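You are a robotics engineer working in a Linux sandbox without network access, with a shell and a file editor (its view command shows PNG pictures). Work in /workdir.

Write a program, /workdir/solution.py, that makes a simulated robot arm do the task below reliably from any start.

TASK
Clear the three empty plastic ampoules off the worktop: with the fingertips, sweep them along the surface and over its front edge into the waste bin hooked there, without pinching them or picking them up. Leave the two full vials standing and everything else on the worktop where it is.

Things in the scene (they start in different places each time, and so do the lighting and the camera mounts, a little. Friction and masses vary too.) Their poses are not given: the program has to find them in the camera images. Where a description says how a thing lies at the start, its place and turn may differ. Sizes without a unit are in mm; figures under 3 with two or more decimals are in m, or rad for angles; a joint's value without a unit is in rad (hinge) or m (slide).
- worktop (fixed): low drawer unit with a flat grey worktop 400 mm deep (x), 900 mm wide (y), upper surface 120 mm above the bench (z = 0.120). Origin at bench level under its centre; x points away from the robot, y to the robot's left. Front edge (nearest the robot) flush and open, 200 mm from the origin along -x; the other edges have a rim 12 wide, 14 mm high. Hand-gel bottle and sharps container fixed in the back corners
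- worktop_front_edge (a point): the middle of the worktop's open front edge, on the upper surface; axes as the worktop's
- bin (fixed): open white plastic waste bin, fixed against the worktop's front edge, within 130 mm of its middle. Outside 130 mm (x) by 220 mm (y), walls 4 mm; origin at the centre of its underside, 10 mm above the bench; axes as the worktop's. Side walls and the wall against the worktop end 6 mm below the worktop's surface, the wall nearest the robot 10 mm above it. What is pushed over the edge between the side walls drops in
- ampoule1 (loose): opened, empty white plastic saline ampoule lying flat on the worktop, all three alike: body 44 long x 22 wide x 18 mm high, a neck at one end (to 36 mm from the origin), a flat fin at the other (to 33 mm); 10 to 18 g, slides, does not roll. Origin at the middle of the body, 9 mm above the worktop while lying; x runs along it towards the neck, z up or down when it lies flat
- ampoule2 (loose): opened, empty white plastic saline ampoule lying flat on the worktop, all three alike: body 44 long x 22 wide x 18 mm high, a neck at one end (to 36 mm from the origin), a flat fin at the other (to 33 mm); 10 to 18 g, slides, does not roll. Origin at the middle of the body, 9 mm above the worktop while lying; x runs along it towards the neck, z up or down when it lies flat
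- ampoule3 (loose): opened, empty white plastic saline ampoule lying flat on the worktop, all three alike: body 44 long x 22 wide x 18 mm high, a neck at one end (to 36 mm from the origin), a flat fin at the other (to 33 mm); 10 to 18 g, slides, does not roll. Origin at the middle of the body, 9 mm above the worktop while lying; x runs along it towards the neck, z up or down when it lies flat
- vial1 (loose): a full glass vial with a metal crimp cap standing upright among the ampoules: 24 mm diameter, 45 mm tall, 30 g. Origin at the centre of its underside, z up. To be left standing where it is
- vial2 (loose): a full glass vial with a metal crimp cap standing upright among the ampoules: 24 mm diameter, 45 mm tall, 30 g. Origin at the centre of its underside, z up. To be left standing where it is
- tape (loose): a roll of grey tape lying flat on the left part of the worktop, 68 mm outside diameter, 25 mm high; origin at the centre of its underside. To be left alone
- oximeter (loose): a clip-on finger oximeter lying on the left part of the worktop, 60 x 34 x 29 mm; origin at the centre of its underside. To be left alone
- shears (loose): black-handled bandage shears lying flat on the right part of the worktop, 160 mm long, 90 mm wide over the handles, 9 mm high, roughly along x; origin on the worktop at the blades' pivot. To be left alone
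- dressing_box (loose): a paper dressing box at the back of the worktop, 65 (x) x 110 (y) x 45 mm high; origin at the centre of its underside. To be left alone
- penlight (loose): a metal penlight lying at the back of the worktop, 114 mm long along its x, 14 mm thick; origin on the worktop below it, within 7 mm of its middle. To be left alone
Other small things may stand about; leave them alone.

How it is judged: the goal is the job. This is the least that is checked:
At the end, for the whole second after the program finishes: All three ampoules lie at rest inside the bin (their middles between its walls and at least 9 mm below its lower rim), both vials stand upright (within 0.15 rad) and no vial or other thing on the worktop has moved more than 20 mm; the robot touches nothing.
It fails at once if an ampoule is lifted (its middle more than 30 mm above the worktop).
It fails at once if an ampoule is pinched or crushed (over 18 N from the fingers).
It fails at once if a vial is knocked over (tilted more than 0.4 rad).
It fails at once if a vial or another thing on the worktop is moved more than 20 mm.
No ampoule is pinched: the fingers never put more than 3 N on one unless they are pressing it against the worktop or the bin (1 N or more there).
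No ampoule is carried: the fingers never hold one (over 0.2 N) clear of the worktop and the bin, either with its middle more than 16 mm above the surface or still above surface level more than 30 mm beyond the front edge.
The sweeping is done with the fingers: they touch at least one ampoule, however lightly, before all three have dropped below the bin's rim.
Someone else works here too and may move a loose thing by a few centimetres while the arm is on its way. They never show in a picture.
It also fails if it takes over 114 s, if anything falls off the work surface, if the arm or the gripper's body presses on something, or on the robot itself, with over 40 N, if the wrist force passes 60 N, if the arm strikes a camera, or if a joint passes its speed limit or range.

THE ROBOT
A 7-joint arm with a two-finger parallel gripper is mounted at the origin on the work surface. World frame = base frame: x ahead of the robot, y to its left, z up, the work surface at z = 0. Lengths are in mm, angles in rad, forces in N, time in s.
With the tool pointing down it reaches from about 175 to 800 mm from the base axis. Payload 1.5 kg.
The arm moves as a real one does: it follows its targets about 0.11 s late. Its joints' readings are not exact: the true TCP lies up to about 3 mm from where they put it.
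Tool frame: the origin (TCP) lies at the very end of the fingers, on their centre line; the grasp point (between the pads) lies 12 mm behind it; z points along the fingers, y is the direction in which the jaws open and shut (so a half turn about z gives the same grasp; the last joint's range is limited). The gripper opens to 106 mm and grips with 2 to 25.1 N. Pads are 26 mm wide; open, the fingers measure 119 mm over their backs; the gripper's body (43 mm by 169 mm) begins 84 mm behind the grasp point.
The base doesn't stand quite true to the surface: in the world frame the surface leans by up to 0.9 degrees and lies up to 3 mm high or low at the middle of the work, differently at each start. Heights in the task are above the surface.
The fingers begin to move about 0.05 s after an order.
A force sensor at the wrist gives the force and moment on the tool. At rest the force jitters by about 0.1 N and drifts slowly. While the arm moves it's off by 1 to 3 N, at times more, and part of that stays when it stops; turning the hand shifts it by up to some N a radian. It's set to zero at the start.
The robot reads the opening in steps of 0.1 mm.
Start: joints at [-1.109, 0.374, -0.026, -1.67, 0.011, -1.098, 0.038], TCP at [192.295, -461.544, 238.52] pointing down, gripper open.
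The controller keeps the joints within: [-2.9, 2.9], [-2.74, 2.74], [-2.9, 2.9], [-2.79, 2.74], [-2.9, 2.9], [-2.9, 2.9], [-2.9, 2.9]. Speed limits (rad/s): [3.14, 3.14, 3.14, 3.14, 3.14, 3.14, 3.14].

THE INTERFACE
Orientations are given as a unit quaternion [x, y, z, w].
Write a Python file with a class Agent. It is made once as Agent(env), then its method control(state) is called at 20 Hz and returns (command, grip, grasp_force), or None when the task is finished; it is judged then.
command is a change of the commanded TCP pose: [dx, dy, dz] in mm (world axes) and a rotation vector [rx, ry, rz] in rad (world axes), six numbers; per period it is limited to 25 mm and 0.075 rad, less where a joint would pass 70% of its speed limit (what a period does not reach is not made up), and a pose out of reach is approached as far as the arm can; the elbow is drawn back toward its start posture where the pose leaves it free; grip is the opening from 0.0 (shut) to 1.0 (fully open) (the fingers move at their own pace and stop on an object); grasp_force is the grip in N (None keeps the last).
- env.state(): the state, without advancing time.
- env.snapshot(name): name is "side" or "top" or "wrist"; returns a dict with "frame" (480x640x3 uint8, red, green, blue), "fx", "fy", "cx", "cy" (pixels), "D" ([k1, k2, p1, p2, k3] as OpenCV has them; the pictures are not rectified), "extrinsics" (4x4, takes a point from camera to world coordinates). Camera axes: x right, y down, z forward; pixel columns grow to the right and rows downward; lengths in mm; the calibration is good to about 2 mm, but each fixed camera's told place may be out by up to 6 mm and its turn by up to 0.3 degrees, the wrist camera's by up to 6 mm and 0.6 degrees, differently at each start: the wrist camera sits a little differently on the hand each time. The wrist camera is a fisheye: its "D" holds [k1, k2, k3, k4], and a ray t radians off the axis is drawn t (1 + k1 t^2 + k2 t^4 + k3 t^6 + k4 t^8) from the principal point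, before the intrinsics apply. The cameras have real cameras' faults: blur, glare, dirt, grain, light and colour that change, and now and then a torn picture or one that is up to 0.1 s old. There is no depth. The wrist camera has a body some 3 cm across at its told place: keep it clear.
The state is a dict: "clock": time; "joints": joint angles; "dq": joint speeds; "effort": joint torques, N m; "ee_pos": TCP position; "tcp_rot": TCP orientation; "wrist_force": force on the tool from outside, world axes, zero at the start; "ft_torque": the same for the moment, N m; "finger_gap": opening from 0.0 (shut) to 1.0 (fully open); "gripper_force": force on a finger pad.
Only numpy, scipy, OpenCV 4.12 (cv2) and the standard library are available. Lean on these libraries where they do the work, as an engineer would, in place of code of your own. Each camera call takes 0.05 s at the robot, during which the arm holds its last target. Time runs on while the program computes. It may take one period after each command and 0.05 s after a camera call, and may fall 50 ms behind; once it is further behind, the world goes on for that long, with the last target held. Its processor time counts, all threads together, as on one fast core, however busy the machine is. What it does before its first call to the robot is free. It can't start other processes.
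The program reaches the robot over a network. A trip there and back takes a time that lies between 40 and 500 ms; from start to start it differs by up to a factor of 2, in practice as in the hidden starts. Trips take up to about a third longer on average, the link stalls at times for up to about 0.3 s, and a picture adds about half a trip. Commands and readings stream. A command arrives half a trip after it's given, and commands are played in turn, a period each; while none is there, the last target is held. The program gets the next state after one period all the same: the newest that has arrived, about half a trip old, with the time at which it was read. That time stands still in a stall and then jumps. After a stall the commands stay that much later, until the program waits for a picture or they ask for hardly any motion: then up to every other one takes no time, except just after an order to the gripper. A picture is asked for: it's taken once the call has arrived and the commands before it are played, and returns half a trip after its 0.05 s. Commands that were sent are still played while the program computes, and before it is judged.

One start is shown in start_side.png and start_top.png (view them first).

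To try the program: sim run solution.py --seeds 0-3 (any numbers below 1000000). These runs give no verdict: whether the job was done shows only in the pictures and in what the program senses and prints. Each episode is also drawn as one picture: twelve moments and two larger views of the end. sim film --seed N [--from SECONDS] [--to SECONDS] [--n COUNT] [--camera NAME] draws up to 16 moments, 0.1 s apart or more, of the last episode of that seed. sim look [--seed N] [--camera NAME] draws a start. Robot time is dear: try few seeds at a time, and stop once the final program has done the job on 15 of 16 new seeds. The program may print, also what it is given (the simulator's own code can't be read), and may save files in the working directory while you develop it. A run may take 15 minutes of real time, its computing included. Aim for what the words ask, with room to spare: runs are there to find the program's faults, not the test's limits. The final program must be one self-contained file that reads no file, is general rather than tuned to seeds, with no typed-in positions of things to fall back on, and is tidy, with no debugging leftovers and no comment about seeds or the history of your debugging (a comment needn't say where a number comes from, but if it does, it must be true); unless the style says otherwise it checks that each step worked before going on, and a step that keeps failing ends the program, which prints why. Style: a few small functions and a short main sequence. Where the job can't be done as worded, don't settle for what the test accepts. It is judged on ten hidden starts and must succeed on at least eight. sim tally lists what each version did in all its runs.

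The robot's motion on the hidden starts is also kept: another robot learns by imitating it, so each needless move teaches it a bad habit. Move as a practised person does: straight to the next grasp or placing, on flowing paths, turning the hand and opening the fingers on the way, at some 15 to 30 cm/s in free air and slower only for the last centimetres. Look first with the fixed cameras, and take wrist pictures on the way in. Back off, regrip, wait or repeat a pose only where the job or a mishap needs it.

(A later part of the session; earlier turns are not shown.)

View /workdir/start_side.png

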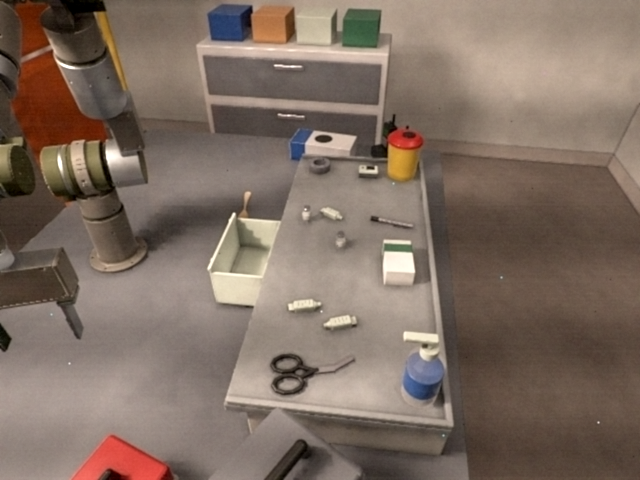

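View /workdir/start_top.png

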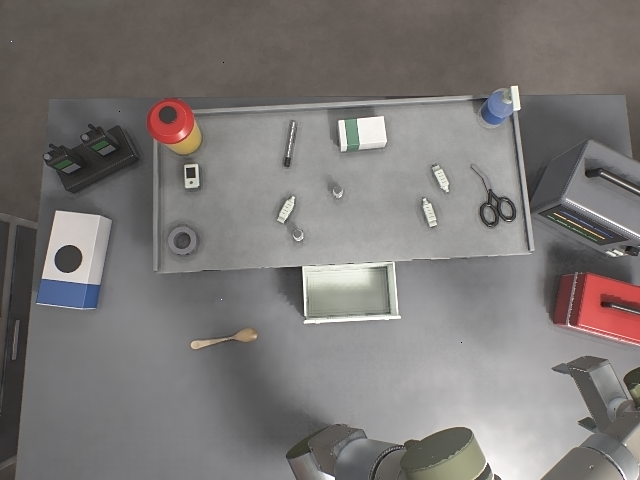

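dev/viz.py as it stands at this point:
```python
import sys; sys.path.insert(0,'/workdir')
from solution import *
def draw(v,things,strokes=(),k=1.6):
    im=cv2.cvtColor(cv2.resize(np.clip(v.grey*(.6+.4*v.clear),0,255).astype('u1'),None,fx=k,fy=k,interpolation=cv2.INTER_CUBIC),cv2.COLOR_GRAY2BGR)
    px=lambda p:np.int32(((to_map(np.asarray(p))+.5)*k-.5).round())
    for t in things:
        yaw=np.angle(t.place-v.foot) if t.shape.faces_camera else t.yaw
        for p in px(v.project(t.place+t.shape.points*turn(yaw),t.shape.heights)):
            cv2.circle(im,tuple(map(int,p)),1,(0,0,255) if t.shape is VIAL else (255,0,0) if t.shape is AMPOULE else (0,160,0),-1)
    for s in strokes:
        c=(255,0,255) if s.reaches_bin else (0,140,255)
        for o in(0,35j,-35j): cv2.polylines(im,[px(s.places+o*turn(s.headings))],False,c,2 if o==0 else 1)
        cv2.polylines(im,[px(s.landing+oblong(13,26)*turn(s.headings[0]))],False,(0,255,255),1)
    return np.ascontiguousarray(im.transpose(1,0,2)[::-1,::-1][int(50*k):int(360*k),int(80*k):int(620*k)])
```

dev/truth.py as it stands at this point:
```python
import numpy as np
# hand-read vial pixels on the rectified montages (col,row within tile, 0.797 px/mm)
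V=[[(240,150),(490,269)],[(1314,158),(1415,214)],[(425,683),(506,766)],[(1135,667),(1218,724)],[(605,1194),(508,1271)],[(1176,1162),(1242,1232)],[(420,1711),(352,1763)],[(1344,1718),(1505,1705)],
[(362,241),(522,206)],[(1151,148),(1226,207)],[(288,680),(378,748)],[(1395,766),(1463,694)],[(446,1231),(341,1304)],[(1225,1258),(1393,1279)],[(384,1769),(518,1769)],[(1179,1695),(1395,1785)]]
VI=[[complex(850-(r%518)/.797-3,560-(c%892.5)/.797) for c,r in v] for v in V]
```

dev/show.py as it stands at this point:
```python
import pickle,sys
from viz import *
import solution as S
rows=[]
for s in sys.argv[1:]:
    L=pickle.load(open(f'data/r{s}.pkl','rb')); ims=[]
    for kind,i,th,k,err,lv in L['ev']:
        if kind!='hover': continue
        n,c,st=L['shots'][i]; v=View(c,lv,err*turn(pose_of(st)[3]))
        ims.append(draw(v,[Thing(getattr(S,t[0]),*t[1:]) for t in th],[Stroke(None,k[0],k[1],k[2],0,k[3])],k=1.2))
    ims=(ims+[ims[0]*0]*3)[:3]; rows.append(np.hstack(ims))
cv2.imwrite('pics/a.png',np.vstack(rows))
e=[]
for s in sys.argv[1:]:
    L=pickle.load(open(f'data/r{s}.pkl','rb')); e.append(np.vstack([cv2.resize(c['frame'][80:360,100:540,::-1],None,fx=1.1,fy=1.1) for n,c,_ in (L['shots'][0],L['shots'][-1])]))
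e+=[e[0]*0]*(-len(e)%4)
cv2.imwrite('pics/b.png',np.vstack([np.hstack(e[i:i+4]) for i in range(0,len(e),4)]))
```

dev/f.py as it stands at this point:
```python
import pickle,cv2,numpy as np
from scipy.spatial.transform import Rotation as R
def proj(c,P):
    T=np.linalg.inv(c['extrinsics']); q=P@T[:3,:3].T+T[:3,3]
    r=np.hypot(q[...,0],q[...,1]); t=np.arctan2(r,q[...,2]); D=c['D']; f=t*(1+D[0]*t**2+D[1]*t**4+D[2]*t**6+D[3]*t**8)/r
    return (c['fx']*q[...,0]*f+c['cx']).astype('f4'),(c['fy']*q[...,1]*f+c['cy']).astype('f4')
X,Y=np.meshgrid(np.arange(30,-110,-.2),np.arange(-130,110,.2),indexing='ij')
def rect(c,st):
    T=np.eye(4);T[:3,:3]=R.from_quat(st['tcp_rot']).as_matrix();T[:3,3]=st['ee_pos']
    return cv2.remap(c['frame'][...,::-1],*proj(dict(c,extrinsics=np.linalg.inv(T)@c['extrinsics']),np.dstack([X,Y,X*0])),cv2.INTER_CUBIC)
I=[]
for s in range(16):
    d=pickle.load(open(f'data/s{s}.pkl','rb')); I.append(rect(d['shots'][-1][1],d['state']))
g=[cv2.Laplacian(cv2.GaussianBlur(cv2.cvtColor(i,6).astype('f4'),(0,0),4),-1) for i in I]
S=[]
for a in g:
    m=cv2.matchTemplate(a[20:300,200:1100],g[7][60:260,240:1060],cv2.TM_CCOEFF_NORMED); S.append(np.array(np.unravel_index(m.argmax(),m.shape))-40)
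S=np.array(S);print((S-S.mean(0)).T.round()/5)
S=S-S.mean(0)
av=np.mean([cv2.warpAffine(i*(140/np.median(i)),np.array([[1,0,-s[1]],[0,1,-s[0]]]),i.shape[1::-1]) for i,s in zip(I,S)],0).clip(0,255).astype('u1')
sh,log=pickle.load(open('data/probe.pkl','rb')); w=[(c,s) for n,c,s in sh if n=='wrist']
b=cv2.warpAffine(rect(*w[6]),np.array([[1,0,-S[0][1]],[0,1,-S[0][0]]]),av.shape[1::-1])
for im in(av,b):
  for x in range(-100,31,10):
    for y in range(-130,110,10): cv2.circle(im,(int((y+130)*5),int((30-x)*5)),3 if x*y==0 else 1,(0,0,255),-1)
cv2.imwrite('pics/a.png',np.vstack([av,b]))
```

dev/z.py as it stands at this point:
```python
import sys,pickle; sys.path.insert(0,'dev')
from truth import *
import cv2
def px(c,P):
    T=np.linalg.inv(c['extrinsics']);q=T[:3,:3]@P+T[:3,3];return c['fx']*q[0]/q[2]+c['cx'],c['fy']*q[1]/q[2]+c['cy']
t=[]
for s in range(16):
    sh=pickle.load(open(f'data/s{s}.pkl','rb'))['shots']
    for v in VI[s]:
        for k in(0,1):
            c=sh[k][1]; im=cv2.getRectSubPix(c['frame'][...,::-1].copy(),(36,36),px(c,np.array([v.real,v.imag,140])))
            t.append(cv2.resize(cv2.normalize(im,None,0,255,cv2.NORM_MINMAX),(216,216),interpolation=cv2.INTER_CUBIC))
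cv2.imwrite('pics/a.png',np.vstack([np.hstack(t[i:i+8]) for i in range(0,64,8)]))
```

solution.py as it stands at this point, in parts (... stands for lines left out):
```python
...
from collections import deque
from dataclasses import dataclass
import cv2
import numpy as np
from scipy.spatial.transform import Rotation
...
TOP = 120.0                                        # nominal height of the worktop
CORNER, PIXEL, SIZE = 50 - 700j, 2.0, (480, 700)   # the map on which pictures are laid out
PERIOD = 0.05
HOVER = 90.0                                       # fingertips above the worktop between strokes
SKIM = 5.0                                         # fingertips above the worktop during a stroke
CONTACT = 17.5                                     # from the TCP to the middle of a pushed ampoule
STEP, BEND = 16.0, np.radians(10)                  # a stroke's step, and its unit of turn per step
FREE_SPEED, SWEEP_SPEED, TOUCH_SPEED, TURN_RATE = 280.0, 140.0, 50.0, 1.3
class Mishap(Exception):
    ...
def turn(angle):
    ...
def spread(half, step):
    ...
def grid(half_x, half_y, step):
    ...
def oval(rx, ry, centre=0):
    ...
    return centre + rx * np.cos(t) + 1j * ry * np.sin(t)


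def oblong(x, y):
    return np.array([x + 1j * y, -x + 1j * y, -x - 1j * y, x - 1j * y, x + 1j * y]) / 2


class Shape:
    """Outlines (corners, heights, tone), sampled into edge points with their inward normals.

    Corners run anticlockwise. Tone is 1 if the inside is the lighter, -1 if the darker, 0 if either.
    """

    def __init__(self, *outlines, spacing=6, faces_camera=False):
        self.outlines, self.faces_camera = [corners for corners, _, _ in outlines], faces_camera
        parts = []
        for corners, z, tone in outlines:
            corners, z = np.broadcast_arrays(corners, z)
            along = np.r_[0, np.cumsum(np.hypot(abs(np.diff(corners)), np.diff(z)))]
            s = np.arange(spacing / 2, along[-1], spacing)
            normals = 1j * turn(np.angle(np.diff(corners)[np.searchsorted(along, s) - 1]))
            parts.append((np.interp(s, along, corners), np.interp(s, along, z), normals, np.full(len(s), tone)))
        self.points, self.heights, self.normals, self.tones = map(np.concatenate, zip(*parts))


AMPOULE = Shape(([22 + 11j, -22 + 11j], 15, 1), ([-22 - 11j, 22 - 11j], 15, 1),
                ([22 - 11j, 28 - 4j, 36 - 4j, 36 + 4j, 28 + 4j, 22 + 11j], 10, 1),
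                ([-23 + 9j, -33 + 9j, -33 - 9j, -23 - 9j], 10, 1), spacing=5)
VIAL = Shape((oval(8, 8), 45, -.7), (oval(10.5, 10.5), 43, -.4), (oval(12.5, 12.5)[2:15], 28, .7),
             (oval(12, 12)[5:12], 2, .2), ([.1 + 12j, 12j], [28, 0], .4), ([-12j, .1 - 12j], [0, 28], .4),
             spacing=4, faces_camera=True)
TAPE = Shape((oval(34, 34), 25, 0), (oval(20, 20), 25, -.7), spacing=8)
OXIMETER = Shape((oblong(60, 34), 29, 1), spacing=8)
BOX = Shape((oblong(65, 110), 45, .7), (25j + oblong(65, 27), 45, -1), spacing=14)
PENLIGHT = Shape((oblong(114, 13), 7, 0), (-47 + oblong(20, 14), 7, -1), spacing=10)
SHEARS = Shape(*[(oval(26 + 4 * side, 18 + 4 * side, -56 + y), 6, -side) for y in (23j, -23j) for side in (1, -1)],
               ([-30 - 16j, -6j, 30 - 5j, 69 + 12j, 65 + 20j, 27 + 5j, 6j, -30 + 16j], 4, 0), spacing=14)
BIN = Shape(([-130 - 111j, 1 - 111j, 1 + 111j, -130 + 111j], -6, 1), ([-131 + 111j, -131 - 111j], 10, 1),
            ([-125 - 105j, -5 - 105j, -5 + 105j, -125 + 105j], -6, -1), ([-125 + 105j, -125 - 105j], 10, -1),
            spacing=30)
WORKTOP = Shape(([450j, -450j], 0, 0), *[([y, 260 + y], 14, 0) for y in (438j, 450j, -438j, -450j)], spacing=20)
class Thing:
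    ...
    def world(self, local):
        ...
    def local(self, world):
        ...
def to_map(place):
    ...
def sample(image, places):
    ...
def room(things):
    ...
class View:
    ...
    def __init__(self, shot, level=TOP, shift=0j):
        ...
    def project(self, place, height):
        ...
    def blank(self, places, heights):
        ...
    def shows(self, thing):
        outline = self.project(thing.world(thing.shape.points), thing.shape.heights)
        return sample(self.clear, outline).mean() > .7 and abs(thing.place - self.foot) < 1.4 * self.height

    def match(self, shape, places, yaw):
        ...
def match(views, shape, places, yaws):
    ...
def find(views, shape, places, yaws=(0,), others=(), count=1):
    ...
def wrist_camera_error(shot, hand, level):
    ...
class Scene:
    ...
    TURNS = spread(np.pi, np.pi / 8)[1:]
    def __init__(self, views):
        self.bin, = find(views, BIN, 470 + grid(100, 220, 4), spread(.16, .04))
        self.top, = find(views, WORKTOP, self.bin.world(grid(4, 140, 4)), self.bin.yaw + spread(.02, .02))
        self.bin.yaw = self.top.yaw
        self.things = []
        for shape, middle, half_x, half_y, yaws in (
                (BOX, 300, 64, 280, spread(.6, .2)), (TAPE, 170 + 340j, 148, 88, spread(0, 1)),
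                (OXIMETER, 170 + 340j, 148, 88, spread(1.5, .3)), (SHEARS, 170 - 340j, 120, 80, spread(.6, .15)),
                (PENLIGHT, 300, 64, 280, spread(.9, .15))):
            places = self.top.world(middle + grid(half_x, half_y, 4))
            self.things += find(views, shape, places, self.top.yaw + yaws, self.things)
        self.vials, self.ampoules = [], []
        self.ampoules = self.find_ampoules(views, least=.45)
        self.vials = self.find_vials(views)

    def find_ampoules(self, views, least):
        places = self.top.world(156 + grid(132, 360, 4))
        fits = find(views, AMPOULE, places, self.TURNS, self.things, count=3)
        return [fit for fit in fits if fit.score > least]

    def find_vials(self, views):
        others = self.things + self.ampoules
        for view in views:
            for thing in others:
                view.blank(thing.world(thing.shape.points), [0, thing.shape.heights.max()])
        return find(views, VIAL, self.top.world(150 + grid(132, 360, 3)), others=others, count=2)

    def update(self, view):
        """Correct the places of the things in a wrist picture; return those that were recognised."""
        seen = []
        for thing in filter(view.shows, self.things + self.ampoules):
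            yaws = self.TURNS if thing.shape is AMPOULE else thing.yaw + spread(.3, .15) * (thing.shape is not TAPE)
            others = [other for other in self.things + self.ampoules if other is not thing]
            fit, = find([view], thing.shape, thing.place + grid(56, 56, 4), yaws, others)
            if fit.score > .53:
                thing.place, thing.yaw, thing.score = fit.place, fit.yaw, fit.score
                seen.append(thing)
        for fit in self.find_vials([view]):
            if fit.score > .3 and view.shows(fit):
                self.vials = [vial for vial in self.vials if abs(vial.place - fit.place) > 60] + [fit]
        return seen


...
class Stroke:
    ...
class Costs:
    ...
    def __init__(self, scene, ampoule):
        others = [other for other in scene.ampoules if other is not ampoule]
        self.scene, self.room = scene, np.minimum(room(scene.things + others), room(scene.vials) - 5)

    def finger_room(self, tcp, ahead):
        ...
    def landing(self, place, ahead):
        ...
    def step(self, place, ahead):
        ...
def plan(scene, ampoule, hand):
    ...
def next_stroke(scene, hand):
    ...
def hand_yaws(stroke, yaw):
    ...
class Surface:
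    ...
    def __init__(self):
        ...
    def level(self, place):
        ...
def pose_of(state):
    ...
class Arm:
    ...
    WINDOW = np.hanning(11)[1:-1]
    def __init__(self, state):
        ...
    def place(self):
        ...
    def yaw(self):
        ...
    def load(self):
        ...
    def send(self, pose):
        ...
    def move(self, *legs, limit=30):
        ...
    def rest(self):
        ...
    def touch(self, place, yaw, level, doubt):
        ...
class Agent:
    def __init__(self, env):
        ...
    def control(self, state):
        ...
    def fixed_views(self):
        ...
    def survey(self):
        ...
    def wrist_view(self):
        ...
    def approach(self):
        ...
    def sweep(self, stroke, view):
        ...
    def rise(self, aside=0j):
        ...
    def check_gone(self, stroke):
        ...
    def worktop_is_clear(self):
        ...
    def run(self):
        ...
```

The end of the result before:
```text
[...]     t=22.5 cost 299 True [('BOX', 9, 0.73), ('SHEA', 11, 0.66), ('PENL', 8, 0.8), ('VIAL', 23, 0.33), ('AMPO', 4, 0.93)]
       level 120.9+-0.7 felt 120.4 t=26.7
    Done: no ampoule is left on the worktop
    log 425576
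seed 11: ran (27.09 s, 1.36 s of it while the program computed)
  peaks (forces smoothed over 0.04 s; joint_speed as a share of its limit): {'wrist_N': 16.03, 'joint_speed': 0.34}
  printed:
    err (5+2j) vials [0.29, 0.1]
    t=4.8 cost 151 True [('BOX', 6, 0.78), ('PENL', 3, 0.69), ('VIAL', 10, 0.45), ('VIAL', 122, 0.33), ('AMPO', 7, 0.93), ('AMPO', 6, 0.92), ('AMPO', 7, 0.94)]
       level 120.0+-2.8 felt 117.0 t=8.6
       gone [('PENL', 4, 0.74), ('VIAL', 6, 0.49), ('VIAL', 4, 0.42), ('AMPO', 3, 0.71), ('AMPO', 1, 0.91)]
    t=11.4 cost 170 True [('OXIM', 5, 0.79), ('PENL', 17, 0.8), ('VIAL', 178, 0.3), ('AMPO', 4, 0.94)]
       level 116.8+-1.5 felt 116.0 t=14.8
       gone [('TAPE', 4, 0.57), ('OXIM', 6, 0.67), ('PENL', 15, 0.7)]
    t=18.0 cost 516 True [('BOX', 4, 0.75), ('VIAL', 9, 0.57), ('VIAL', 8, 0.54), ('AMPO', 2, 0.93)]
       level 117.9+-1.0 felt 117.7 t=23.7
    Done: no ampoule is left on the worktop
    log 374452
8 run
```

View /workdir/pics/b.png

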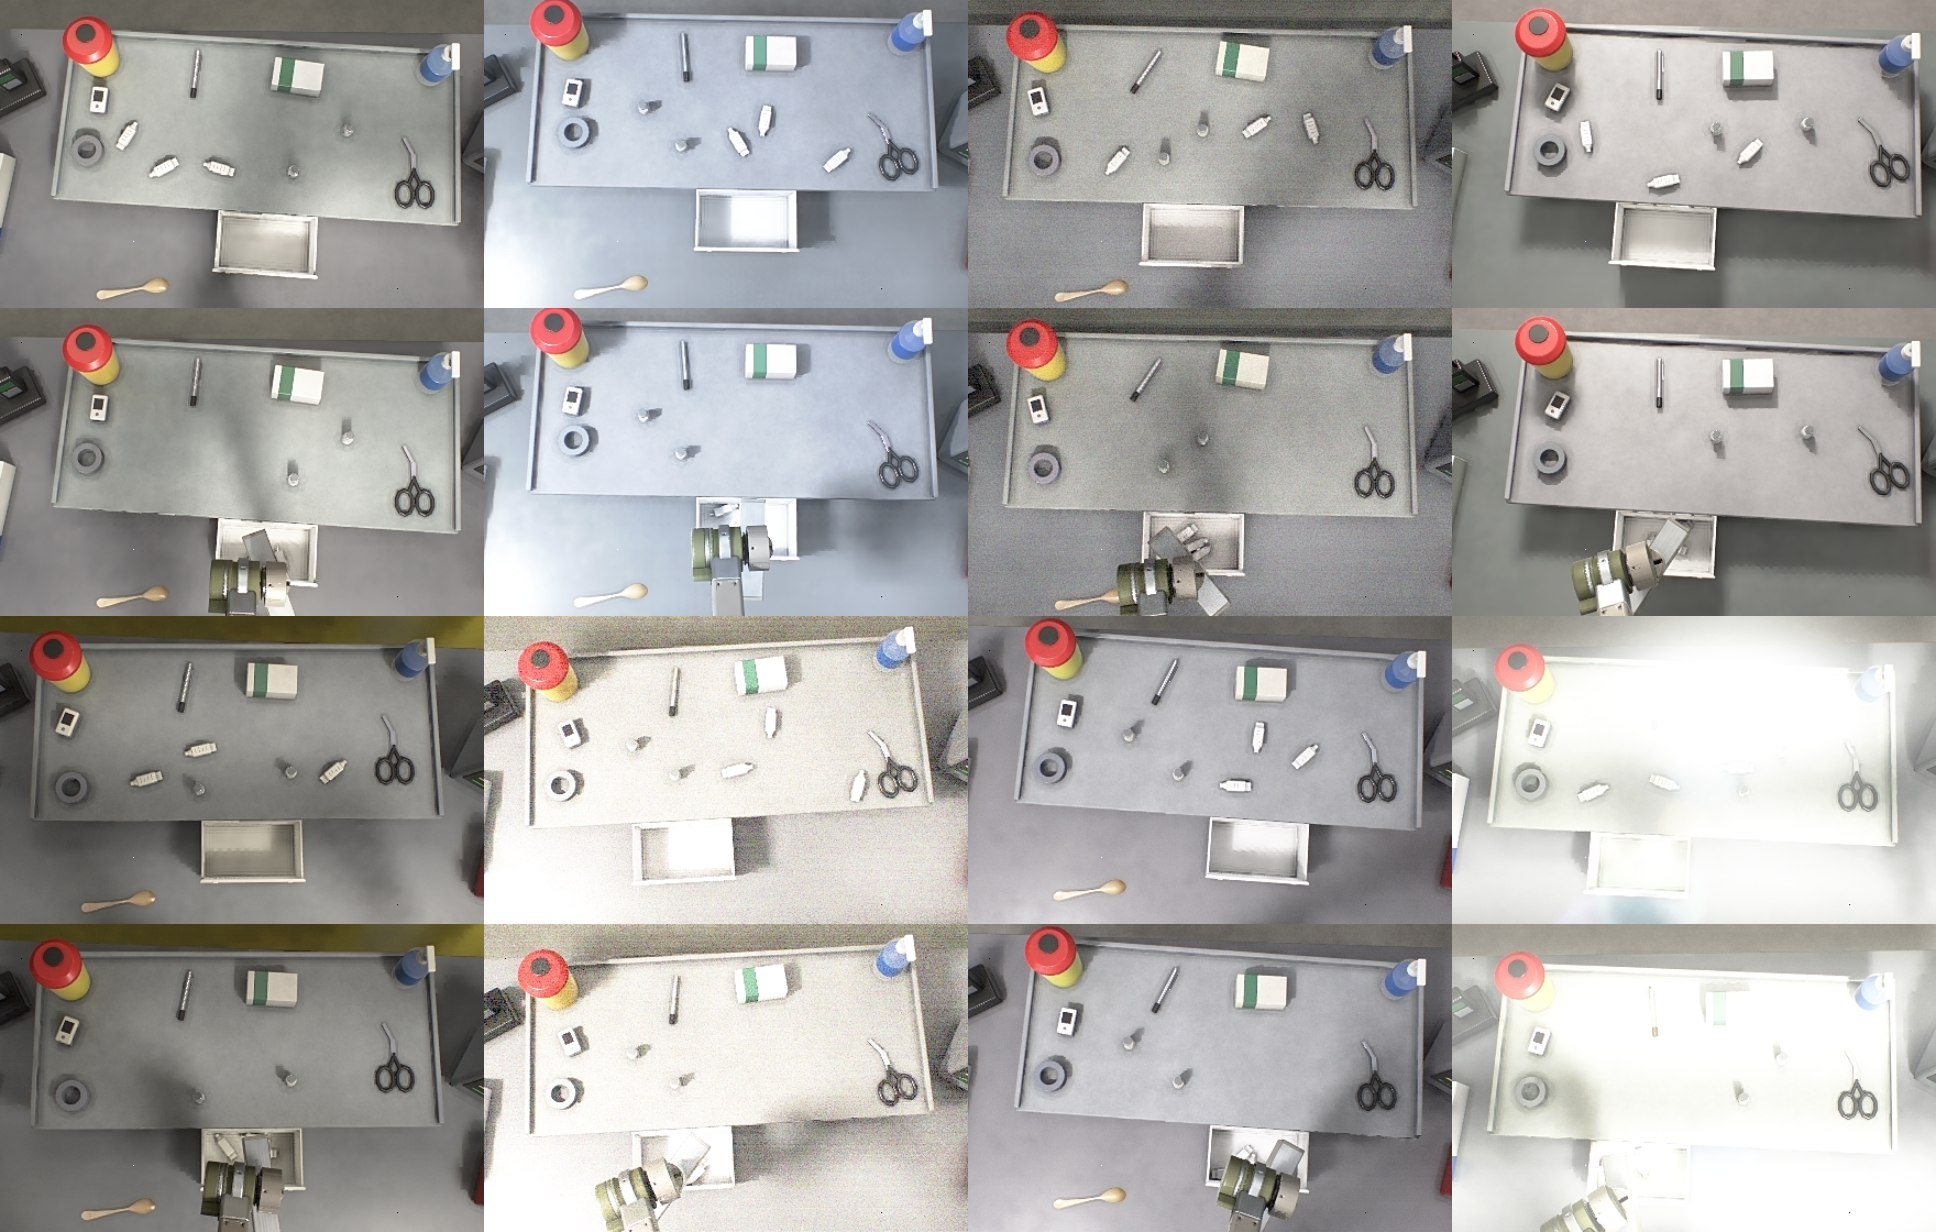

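```bash
cd /workdir; cat > dev/diff.py <<'E'
import pickle,sys
from viz import *
import solution as S
T=[]
for s in sys.argv[1:]:
    L=pickle.load(open(f'data/r{s}.pkl','rb')); a,b=View(L['shots'][0][1]),View(L['shots'][-1][1])
    th=[Thing(getattr(S,t[0]),*t[1:]) for t in L['ev'][0][2]]; out=[];row=[]
    for t in th[2:9]:
        x,y=to_map(a.project(t.place,25)); r=14 if t.shape is VIAL else 30
        A=cv2.getRectSubPix(a.grey,(2*r,2*r),(x,y)); B=cv2.getRectSubPix(b.grey,(2*r+50,2*r+50),(x,y))
        hp=lambda i:i-cv2.GaussianBlur(i,(0,0),2)
        m=cv2.matchTemplate(hp(B),hp(A),cv2.TM_CCOEFF_NORMED); i,j=np.unravel_index(m.argmax(),m.shape); out.append(round(2*np.hypot(i-25,j-25)))
    print(s,out)
E
python3 dev/diff.py 0 1 2 3 4 5 6 7 8 9 10 11
cat > dev/w.py <<'E'
import pickle,sys
from viz import *
from truth import VI
import solution as S
def wrist_views(seeds):
  for s in seeds:
    L=pickle.load(open(f'data/r{s}.pkl','rb')); err=L['ev'][0][4]; lv=L['ev'][-1][5]
    th=[Thing(getattr(S,t[0]),*t[1:]) for t in L['ev'][0][2]]
    for i,(n,c,st) in enumerate(L['shots']):
        if n!='wrist' or st['finger_gap']>.5: continue
        x,y,z,yaw=pose_of(st); hand=Thing(None,complex(x,y),yaw); v=View(c,lv,err*turn(yaw))
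        for size, heights in (((26, 16), [0, 85]), ((24, 76), [87]), ((42, 176), [104])): v.blank(hand.world(oblong(*size)), z-lv+np.array(heights))
        yield s,i,v,th
if __name__=='__main__':
  t=[]
  for s,i,v,th in wrist_views(range(12)):
    for p in VI[s]:
        if not v.shows(Thing(VIAL,p,np.angle(p-v.foot))): continue
        f,=find([v],VIAL,p+grid(40,40,2))
        g=cv2.resize(cv2.normalize(cv2.getRectSubPix(v.grey,(64,64),tuple(to_map(v.project(p,22)))),None,0,255,cv2.NORM_MINMAX).astype('u1'),(160,160),interpolation=cv2.INTER_CUBIC)
        cv2.putText(g,'%d %.2f %d r%.1f'%(s,f.score,abs(f.place-p),abs(p-v.foot)/v.height),(2,12),0,.45,255);t.append(g)
  t+=[t[0]*0]*(-len(t)%11)
  cv2.imwrite('pics/a.png',np.vstack([np.hstack(t[i:i+11]) for i in range(0,len(t),11)]))
E
python3 dev/w.py
```

View /workdir/pics/a.png

```text
0 [0, 0, 0, 0, 0, 0, 0]
1 [0, 0, 0, 0, 0, 0, 0]
2 [0, 0, 0, 0, 0, 0, 0]
3 [0, 0, 0, 0, 0, 0, 0]
4 [0, 0, 0, 0, 0, 0, 0]
5 [0, 0, 0, 0, 0, 0, 0]
6 [0, 0, 0, 0, 0, 0, 0]
7 [0, 0, 0, 0, 0, 0, 0]
8 [0, 0, 0, 0, 0, 0, 0]
9 [0, 0, 0, 0, 0, 0, 0]
10 [0, 0, 0, 0, 0, 0, 0]
11 [71, 0, 0, 0, 0, 0, 0]
```

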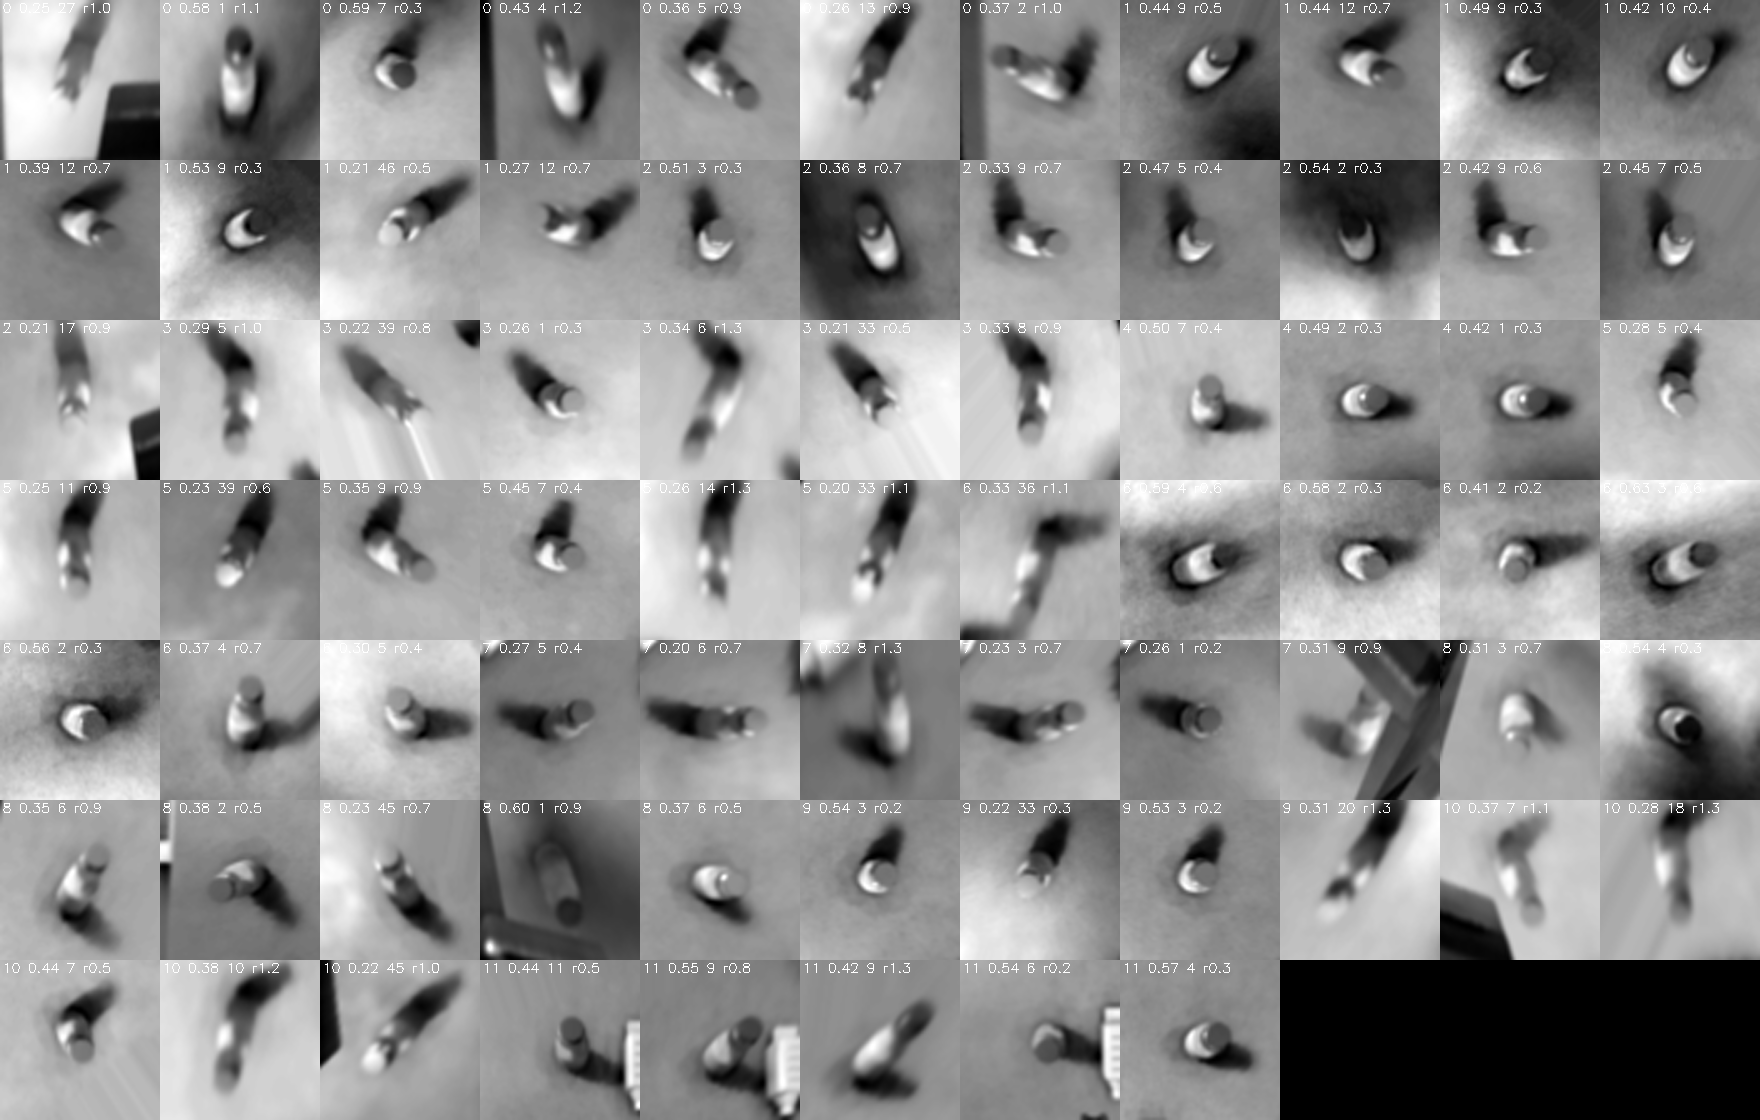

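```bash
cd /workdir; cat > dev/w2.py <<'E'
from w import *
from scipy.optimize import minimize
from scipy.special import logsumexp,softmax
parts={'cap8':[(oval(8,8),45)],'cap9.5':[(oval(9.5,9.5),45)],'capn':[(oval(9.5,9.5)[4:13],39)],'capside':[([.1+9.5j,9.5j],[45,38]),([-9.5j,.1-9.5j],[38,45])],'sh':[(oval(12.5,12.5)[2:15],28)],'base':[(oval(12,12)[4:13],2)],'side':[([.1+12j,12j],[28,0]),([-12j,.1-12j],[0,28])],'neck':[(oval(7,7)[4:13],33)]}
names=[(n,t) for n in parts for t in (1,0)]
SH=[Shape(*[(c,z,t) for c,z in parts[n]],spacing=3,faces_camera=True) for n,t in names]
try: A=pickle.load(open('data/wf.pkl','rb'))
except:
  A=[]
  for s,i,v,th in wrist_views(range(12)):
    oth=[t for t in th[2:] if t.shape is not VIAL]
    area=th[1].world(150+grid(132,360,2))
    f=np.array([v.match(q,area,0) for q in SH]); ok=(sample(room(oth),area)>35)&(np.abs(f).sum(0)>1)&(abs(area-v.foot)<1.4*v.height)
    d=np.array([abs(area-p) for p in VI[s]])
    A.append(([f[:,d[n]<11].T for n,p in enumerate(VI[s]) if v.shows(Thing(VIAL,p,np.angle(p-v.foot)))],f[:,(ok|(d.min(0)<40))&(d.min(0)>17)].T))
  pickle.dump(A,open('data/wf.pkl','wb'))
N=np.vstack([n for _,n in A]);P=[p for ps,_ in A for p in ps]
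for use in (names,[n for n in names if n[0] in('cap9.5','sh','base','side')],[n for n in names if n[0] in('cap9.5','capn','sh','base','side')]):
  k=[names.index(u) for u in use]; n=N[:,k];Pk=[p[:,k] for p in P]
  def L(w):
    l=.05*w@w;g=.1*w; z=logsumexp(n@w)-np.log(20); gz=softmax(n@w)@n
    for p in Pk:
        a=logsumexp(p@w); u=1/(1+np.exp(a-z)); l+=np.logaddexp(0,z-a); g=g+u*(gz-softmax(p@w)@p)
    return l,g
  r=minimize(L,np.ones(len(k)),jac=True);w=r.x
  print(round(r.fun,1),dict(zip(use,w.round(1).tolist()))); print(np.sort([(p@w).max() for p in Pk])[:30].round(1),np.sort([(m[:,k]@w).max() for _,m in A])[-10:].round(1))
print([len(s.points) for s in SH[::2]])
E
python3 dev/w2.py
```

```text
42.7 {('cap8', 1): 1.7, ('cap8', 0): 2.9, ('cap9.5', 1): 0.5, ('cap9.5', 0): 1.7, ('capn', 1): 1.3, ('capn', 0): -6.4, ('capside', 1): -4.0, ('capside', 0): 2.1, ('sh', 1): 8.3, ('sh', 0): 1.9, ('base', 1): -4.2, ('base', 0): 5.0, ('side', 1): 2.5, ('side', 0): 3.3, ('neck', 1): -10.0, ('neck', 0): -0.7}
[ 8.7 10.7 10.8 11.4 11.9 12.  12.2 12.5 12.8 13.3 13.4 13.5 13.6 13.6
 13.7 13.8 13.8 13.9 14.2 14.3 14.4 14.8 14.9 14.9 15.4 15.4 15.5 15.5
 15.6 15.7] [12.  12.1 12.2 12.4 12.6 12.6 12.9 13.  13.4 14. ]
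111.8 {('cap9.5', 1): -6.0, ('cap9.5', 0): -0.6, ('sh', 1): 5.6, ('sh', 0): 3.4, ('base', 1): -3.6, ('base', 0): 7.9, ('side', 1): 2.5, ('side', 0): 3.1}
[ 2.3  4.5  4.6  5.7  6.   6.   6.3  6.6  8.5  8.7  9.3  9.5  9.8 10.
 10.  10.3 10.3 10.6 10.6 10.6 10.7 10.9 10.9 11.  11.1 11.2 11.4 11.4
 11.5 12.1] [10.7 10.7 10.8 10.8 11.  11.4 11.5 11.5 11.8 11.8]
80.6 {('cap9.5', 1): 1.8, ('cap9.5', 0): 5.0, ('capn', 1): -9.3, ('capn', 0): -4.9, ('sh', 1): 6.0, ('sh', 0): 3.1, ('base', 1): -3.3, ('base', 0): 9.7, ('side', 1): 2.5, ('side', 0): 2.2}
[ 3.9  5.9  6.9  9.3 10.2 10.4 10.7 11.  11.4 11.7 11.8 11.8 12.1 12.3
 12.3 12.4 12.4 12.4 12.5 12.9 13.1 13.3 13.5 13.5 13.7 13.7 13.8 13.8
 13.9 13.9] [11.5 11.7 11.8 12.1 12.4 12.4 12.6 12.8 13.7 14. ]
[17, 20, 10, 4, 20, 12, 18, 7]
```

```bash
cd /workdir; cat > dev/w3.py <<'E'
from w import *
import copy
D=[]
for s,i,v,th in wrist_views(range(12)):
    sc=Scene.__new__(Scene); sc.bin,sc.top=th[:2]; sc.things=copy.copy(th[2:7]); sc.ampoules=[t for t in th if t.shape is AMPOULE]; sc.vials=[]
    sc.things=[copy.copy(t) for t in sc.things]; sc.ampoules=[copy.copy(t) for t in sc.ampoules]
    sc.update(v); D.append((s,v,sc))
def mk(cap,neck,sh,base,side,nn):
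    return Shape((oval(8.5,8.5),45,cap),*[(oval(7,7)[4:13],z,neck) for z in nn],([.1+9.5j,9.5j],[45,38],-.7),([-9.5j,.1-9.5j],[38,45],-.7),(oval(12.5,12.5)[2:15],28,sh),(oval(12,12)[4:13],2,base),([.1+12j,12j],[28,0],side),([-12j,.1-12j],[0,28],side),spacing=4,faces_camera=True)
for p in [None,(.2,-1,.8,-.45,.4,[33]),(.2,-1,.8,-.45,.4,[31,33,35]),(0,-1,.7,-.2,.3,[32,34]),(-.2,-1,.8,-.3,.3,[31,33,35])]:
    V=mk(*p) if p else VIAL; good=[];bad=[];far=[];miss=0
    for s,v,sc in D:
        fs=[f for f in find([v],V,sc.top.world(150+grid(132,360,3)),others=sc.things+sc.ampoules,count=2) if v.shows(Thing(VIAL,f.place,0))]
        for f in fs:
            d=min(abs(f.place-q) for q in VI[s]); (good if d<15 else bad if d<60 else far).append(f.score)
        miss+=sum(v.shows(Thing(VIAL,q,np.angle(q-v.foot))) and all(abs(f.place-q)>15 for f in fs) for q in VI[s])
    print(p,'miss',miss,'good',len(good),np.percentile(good,[0,10,25,50]).round(2),'bad',np.sort(bad).round(2)[-8:],'far',np.sort(far).round(2)[-6:])
E
python3 dev/w3.py
```

```text
None miss 16 good 60 [0.2  0.27 0.33 0.41] bad [0.26 0.27 0.27 0.28 0.28 0.28 0.31 0.33] far [0.3  0.32 0.32 0.33 0.34 0.34]
(0.2, -1, 0.8, -0.45, 0.4, [33]) miss 8 good 68 [0.21 0.24 0.29 0.37] bad [0.19 0.19 0.2  0.22 0.23 0.24 0.24 0.26] far [0.25 0.25 0.25 0.26 0.27 0.29]
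(0.2, -1, 0.8, -0.45, 0.4, [31, 33, 35]) miss 8 good 68 [0.25 0.28 0.32 0.39] bad [0.17 0.21 0.23 0.24 0.26 0.27] far [0.27 0.28 0.3  0.31 0.33 0.33]
(0, -1, 0.7, -0.2, 0.3, [32, 34]) miss 8 good 68 [0.27 0.29 0.33 0.41] bad [0.27 0.28 0.28 0.29 0.31 0.31 0.32 0.32] far [0.25 0.26 0.27 0.29 0.32 0.33]
(-0.2, -1, 0.8, -0.3, 0.3, [31, 33, 35]) miss 8 good 68 [0.29 0.31 0.35 0.42] bad [0.25 0.29 0.3  0.31 0.32 0.33 0.34 0.34] far [0.3  0.3  0.31 0.35 0.37 0.37]
```

```bash
cd /workdir; python3 - <<'E'
s=open('solution.py').read()
def R(a,b):
    global s
    assert s.count(a)==1,a
    s=s.replace(a,b)
a=s.index("VIAL = Shape"); b=s.index("TAPE = ")
s=s[:a]+'''# From afar a vial is a dark cap in a light shoulder; from close by its dark neck stands out more.
VIAL = Shape((oval(8, 8), 45, -.7), (oval(10.5, 10.5), 43, -.4), (oval(12.5, 12.5)[2:15], 28, .7),
             (oval(12, 12)[5:12], 2, .2), *flanks(12, 0, 28, .4), spacing=4, faces_camera=True)
VIAL_CLOSE = Shape((oval(8.5, 8.5), 45, .2), *flanks(9.5, 38, 45, -.7), *[(oval(7, 7)[4:13], z, -1) for z in (31, 33, 35)],
                   (oval(12.5, 12.5)[2:15], 28, .8), (oval(12, 12)[4:13], 2, -.45), *flanks(12, 0, 28, .4),
                   spacing=4, faces_camera=True)
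'''+s[b:]
R('''class Shape:''','''def flanks(radius, low, high, tone):
    """The two upright edges of a cylinder that is seen along x."""
    return ([.1 + 1j * radius, 1j * radius], [high, low], tone), ([-1j * radius, .1 - 1j * radius], [low, high], tone)


class Shape:''')
R("self.find_vials(views)\n","self.find_vials(views, VIAL)\n")
R("def find_vials(self, views):","def find_vials(self, views, shape):")
R("return find(views, VIAL, self.top","return find(views, shape, self.top")
R('''        for fit in self.find_vials([view]):
            if fit.score > .3 and view.shows(fit):
                self.vials = [vial for vial in self.vials if abs(vial.place - fit.place) > 60] + [fit]
''','''        for fit in filter(view.shows, self.find_vials([view], VIAL_CLOSE)):
            others = [vial for vial in self.vials if abs(vial.place - fit.place) > 60]
            if fit.score > (.28 if len(others) < len(self.vials) else .35):
                self.vials = others + [fit]
''')
R('''        self.scene, self.room = scene, np.minimum(room(scene.things + others), room(scene.vials) - 5)
''','''        berths = [room([vial]) - (5 if vial.score > .28 else 14) for vial in scene.vials]
        self.scene, self.room = scene, np.minimum.reduce([room(scene.things + others), *berths])
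''')
R("< 1.4 * self.height","< 1.3 * self.height")
open('solution.py','w').write(s)
E
sed -i 's/t.shape is VIAL else/t.shape.faces_camera else/' dev/viz.py
cat > dev/syn.py <<'E'
import pickle,time,copy,sys
from viz import *
rng=np.random.default_rng(1); base=[]
for s in (0,3,7,9,12,14):
    sh=pickle.load(open(f'data/s{s}.pkl','rb'))['shots']; base.append((Scene([View(sh[0][1]),View(sh[1][1])]),View(sh[0][1])))
ims=[];bad=multi=0;N=150;T=[];C=[]
for it in range(N):
    sc,v=base[it%6]; sc=copy.copy(sc); sc.vials=[];sc.ampoules=[]
    sc.bin=Thing(BIN,sc.top.world(1j*rng.uniform(-130,130)),sc.top.yaw)
    while len(sc.vials)<2:
        p=sc.top.world(rng.uniform(55,200)+1j*rng.uniform(-210,210))
        if all(abs(p-q.place)>110 for q in sc.vials): sc.vials.append(Thing(VIAL,p,0,.4))
    while len(sc.ampoules)<3:
        a=Thing(AMPOULE,sc.top.world(rng.uniform(38,220)+1j*rng.uniform(-295,295)),rng.uniform(0,6.28))
        if sample(room(sc.things+sc.vials+sc.ampoules),a.world(AMPOULE.points)).min()>20: sc.ampoules.append(a)
    al=[sc.bin]+sc.things+sc.vials+sc.ampoules; st=[];hand=190-460j;ok=True
    while sc.ampoules and len(st)<7:
        t=time.time()
        try:k=next_stroke(sc,hand)
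        except Mishap: ok=False;break
        finally: T.append(time.time()-t)
        st.append(k); hand=k.places[-1]; sc.ampoules.remove(k.ampoule)
        C.append(sample(room(sc.vials),k.places[:,None]+turn(k.headings)[:,None]*np.array([-26j,-9j,9j,26j])).min()-11)
        if not k.reaches_bin: sc.ampoules.append(Thing(AMPOULE,k.places[-1],k.headings[-1]+np.pi/2))
    ok=ok and not sc.ampoules; bad+=not ok; multi+=len(st)>3
    if not ok or len(st)>3 or min(C[-3:])<12:
        v=copy.copy(v); v.grey=v.grey*0+(200 if ok else 140); ims.append(draw(v,al+[sc.top],st,k=1.1))
print(bad,multi,N,np.percentile(T,[50,95,100]),np.percentile(C,[0,1,5,25]))
ims=(ims+[ims[0]*0]*15)[:15]; cv2.imwrite('pics/a.png',np.vstack([np.hstack(ims[i:i+3]) for i in range(0,15,3)]))
E
python3 dev/syn.py
```

View /workdir/pics/a.png

```text
0 8 150 [ 0.23636484  0.98801479 11.61466122] [ 6.38314438  8.38373037 14.35638094 26.0837698 ]
```

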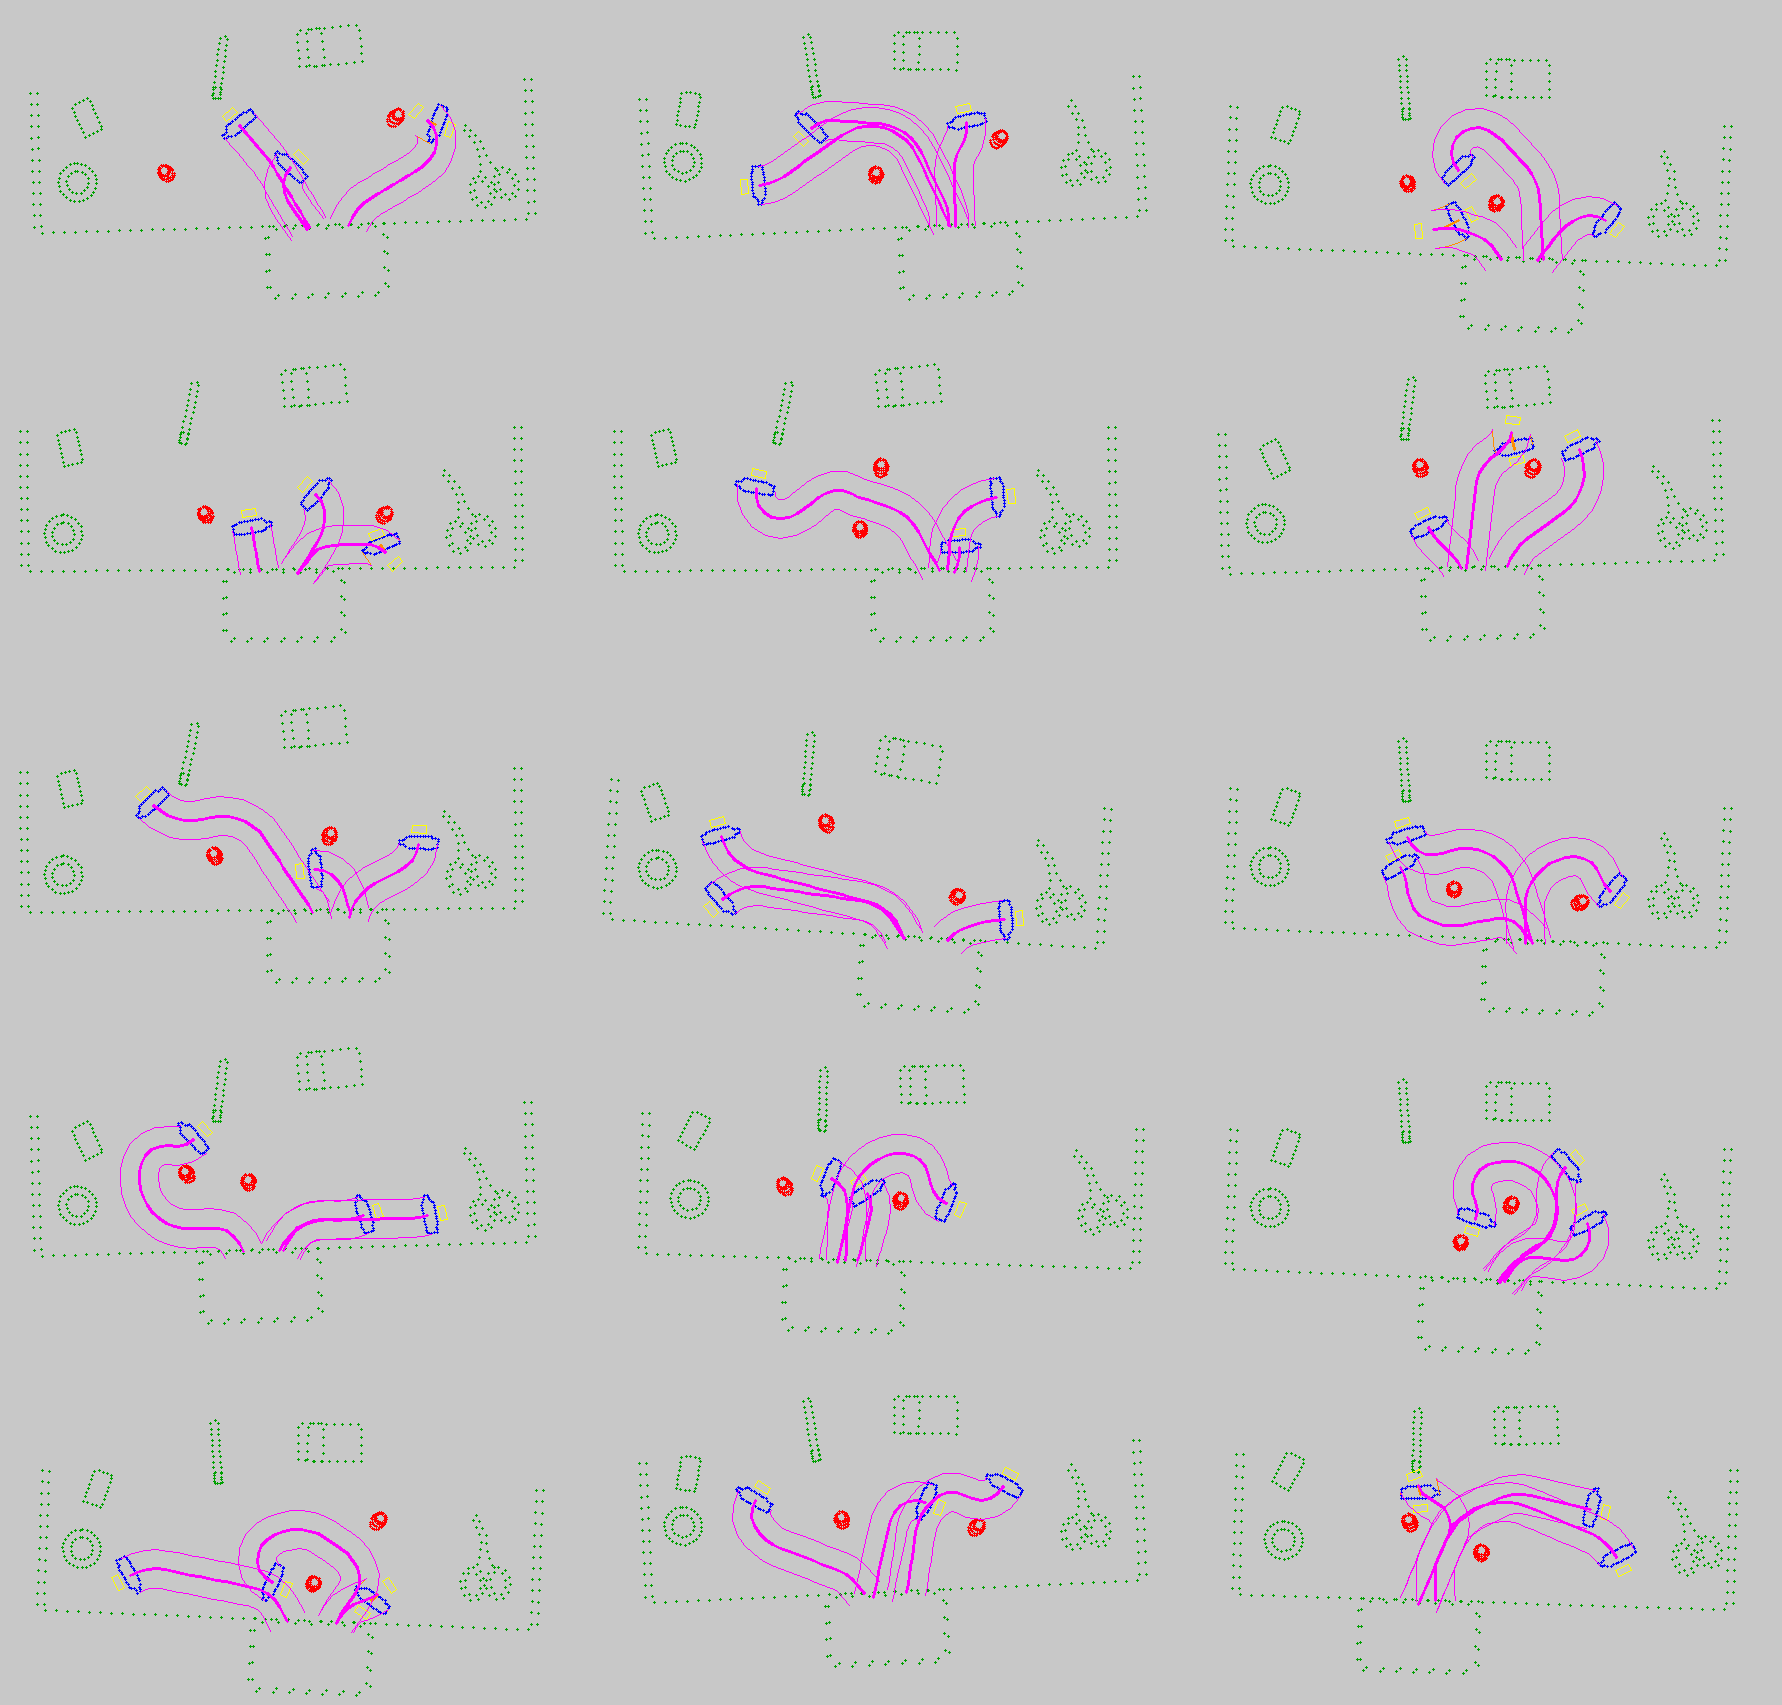

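```bash
cd /workdir; cat > dev/sd.py <<'E'
import pickle
from viz import *
for s in range(16):
    sh=pickle.load(open(f'data/s{s}.pkl','rb'))['shots']; sc=Scene([View(sh[0][1]),View(sh[1][1])])
    vs=[View(sh[2][1]),View(sh[3][1])]; P=sc.top.world(156+grid(132,360,4))
    f=lambda v:[(round(float(a.score),2),int(min(abs(a.place-b.place) for b in sc.ampoules))) for a in find(v,AMPOULE,P,Scene.TURNS,sc.things,4)]
    print(s,f(vs),f(vs[1:]))
E
python3 dev/sd.py
```

```text
0 [(0.89, 0), (0.87, 0), (0.84, 0), (0.44, 110)] [(0.89, 10), (0.89, 4), (0.85, 13), (0.66, 102)]
1 [(0.85, 0), (0.81, 0), (0.73, 0), (0.41, 191)] [(0.93, 13), (0.92, 16), (0.9, 15), (0.48, 211)]
2 [(0.92, 0), (0.92, 0), (0.89, 0), (0.46, 167)] [(0.91, 3), (0.91, 0), (0.86, 5), (0.67, 180)]
3 [(0.93, 0), (0.93, 0), (0.9, 1), (0.49, 39)] [(0.92, 3), (0.91, 2), (0.89, 2), (0.71, 416)]
4 [(0.92, 0), (0.91, 1), (0.89, 0), (0.44, 450)] [(0.89, 5), (0.88, 4), (0.85, 5), (0.55, 451)]
5 [(0.89, 0), (0.88, 0), (0.75, 0), (0.49, 334)] [(0.78, 2), (0.75, 1), (0.63, 351), (0.54, 157)]
6 [(0.86, 0), (0.86, 0), (0.83, 0), (0.38, 191)] [(0.9, 8), (0.9, 9), (0.87, 11), (0.43, 158)]
7 [(0.92, 0), (0.91, 0), (0.75, 0), (0.45, 53)] [(0.91, 6), (0.89, 7), (0.86, 12), (0.64, 201)]
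8 [(0.93, 0), (0.92, 1), (0.88, 1), (0.37, 39)] [(0.93, 2), (0.91, 6), (0.91, 4), (0.53, 161)]
9 [(0.82, 0), (0.78, 0), (0.47, 3), (0.42, 38)] [(0.91, 10), (0.88, 11), (0.88, 11), (0.72, 129)]
10 [(0.85, 0), (0.84, 0), (0.78, 0), (0.35, 133)] [(0.92, 10), (0.91, 12), (0.88, 14), (0.65, 143)]
11 [(0.7, 0), (0.6, 0), (0.36, 1), (0.35, 149)] [(0.91, 7), (0.89, 7), (0.77, 5), (0.56, 175)]
12 [(0.92, 1), (0.88, 0), (0.87, 0), (0.41, 47)] [(0.94, 7), (0.93, 8), (0.89, 12), (0.65, 212)]
13 [(0.85, 0), (0.77, 0), (0.66, 0), (0.37, 168)] [(0.89, 9), (0.86, 9), (0.85, 10), (0.58, 148)]
14 [(0.89, 0), (0.87, 0), (0.87, 0), (0.4, 40)] [(0.91, 6), (0.91, 11), (0.89, 5), (0.57, 218)]
15 [(0.93, 0), (0.93, 0), (0.92, 0), (0.37, 134)] [(0.94, 6), (0.94, 5), (0.9, 4), (0.7, 152)]
```

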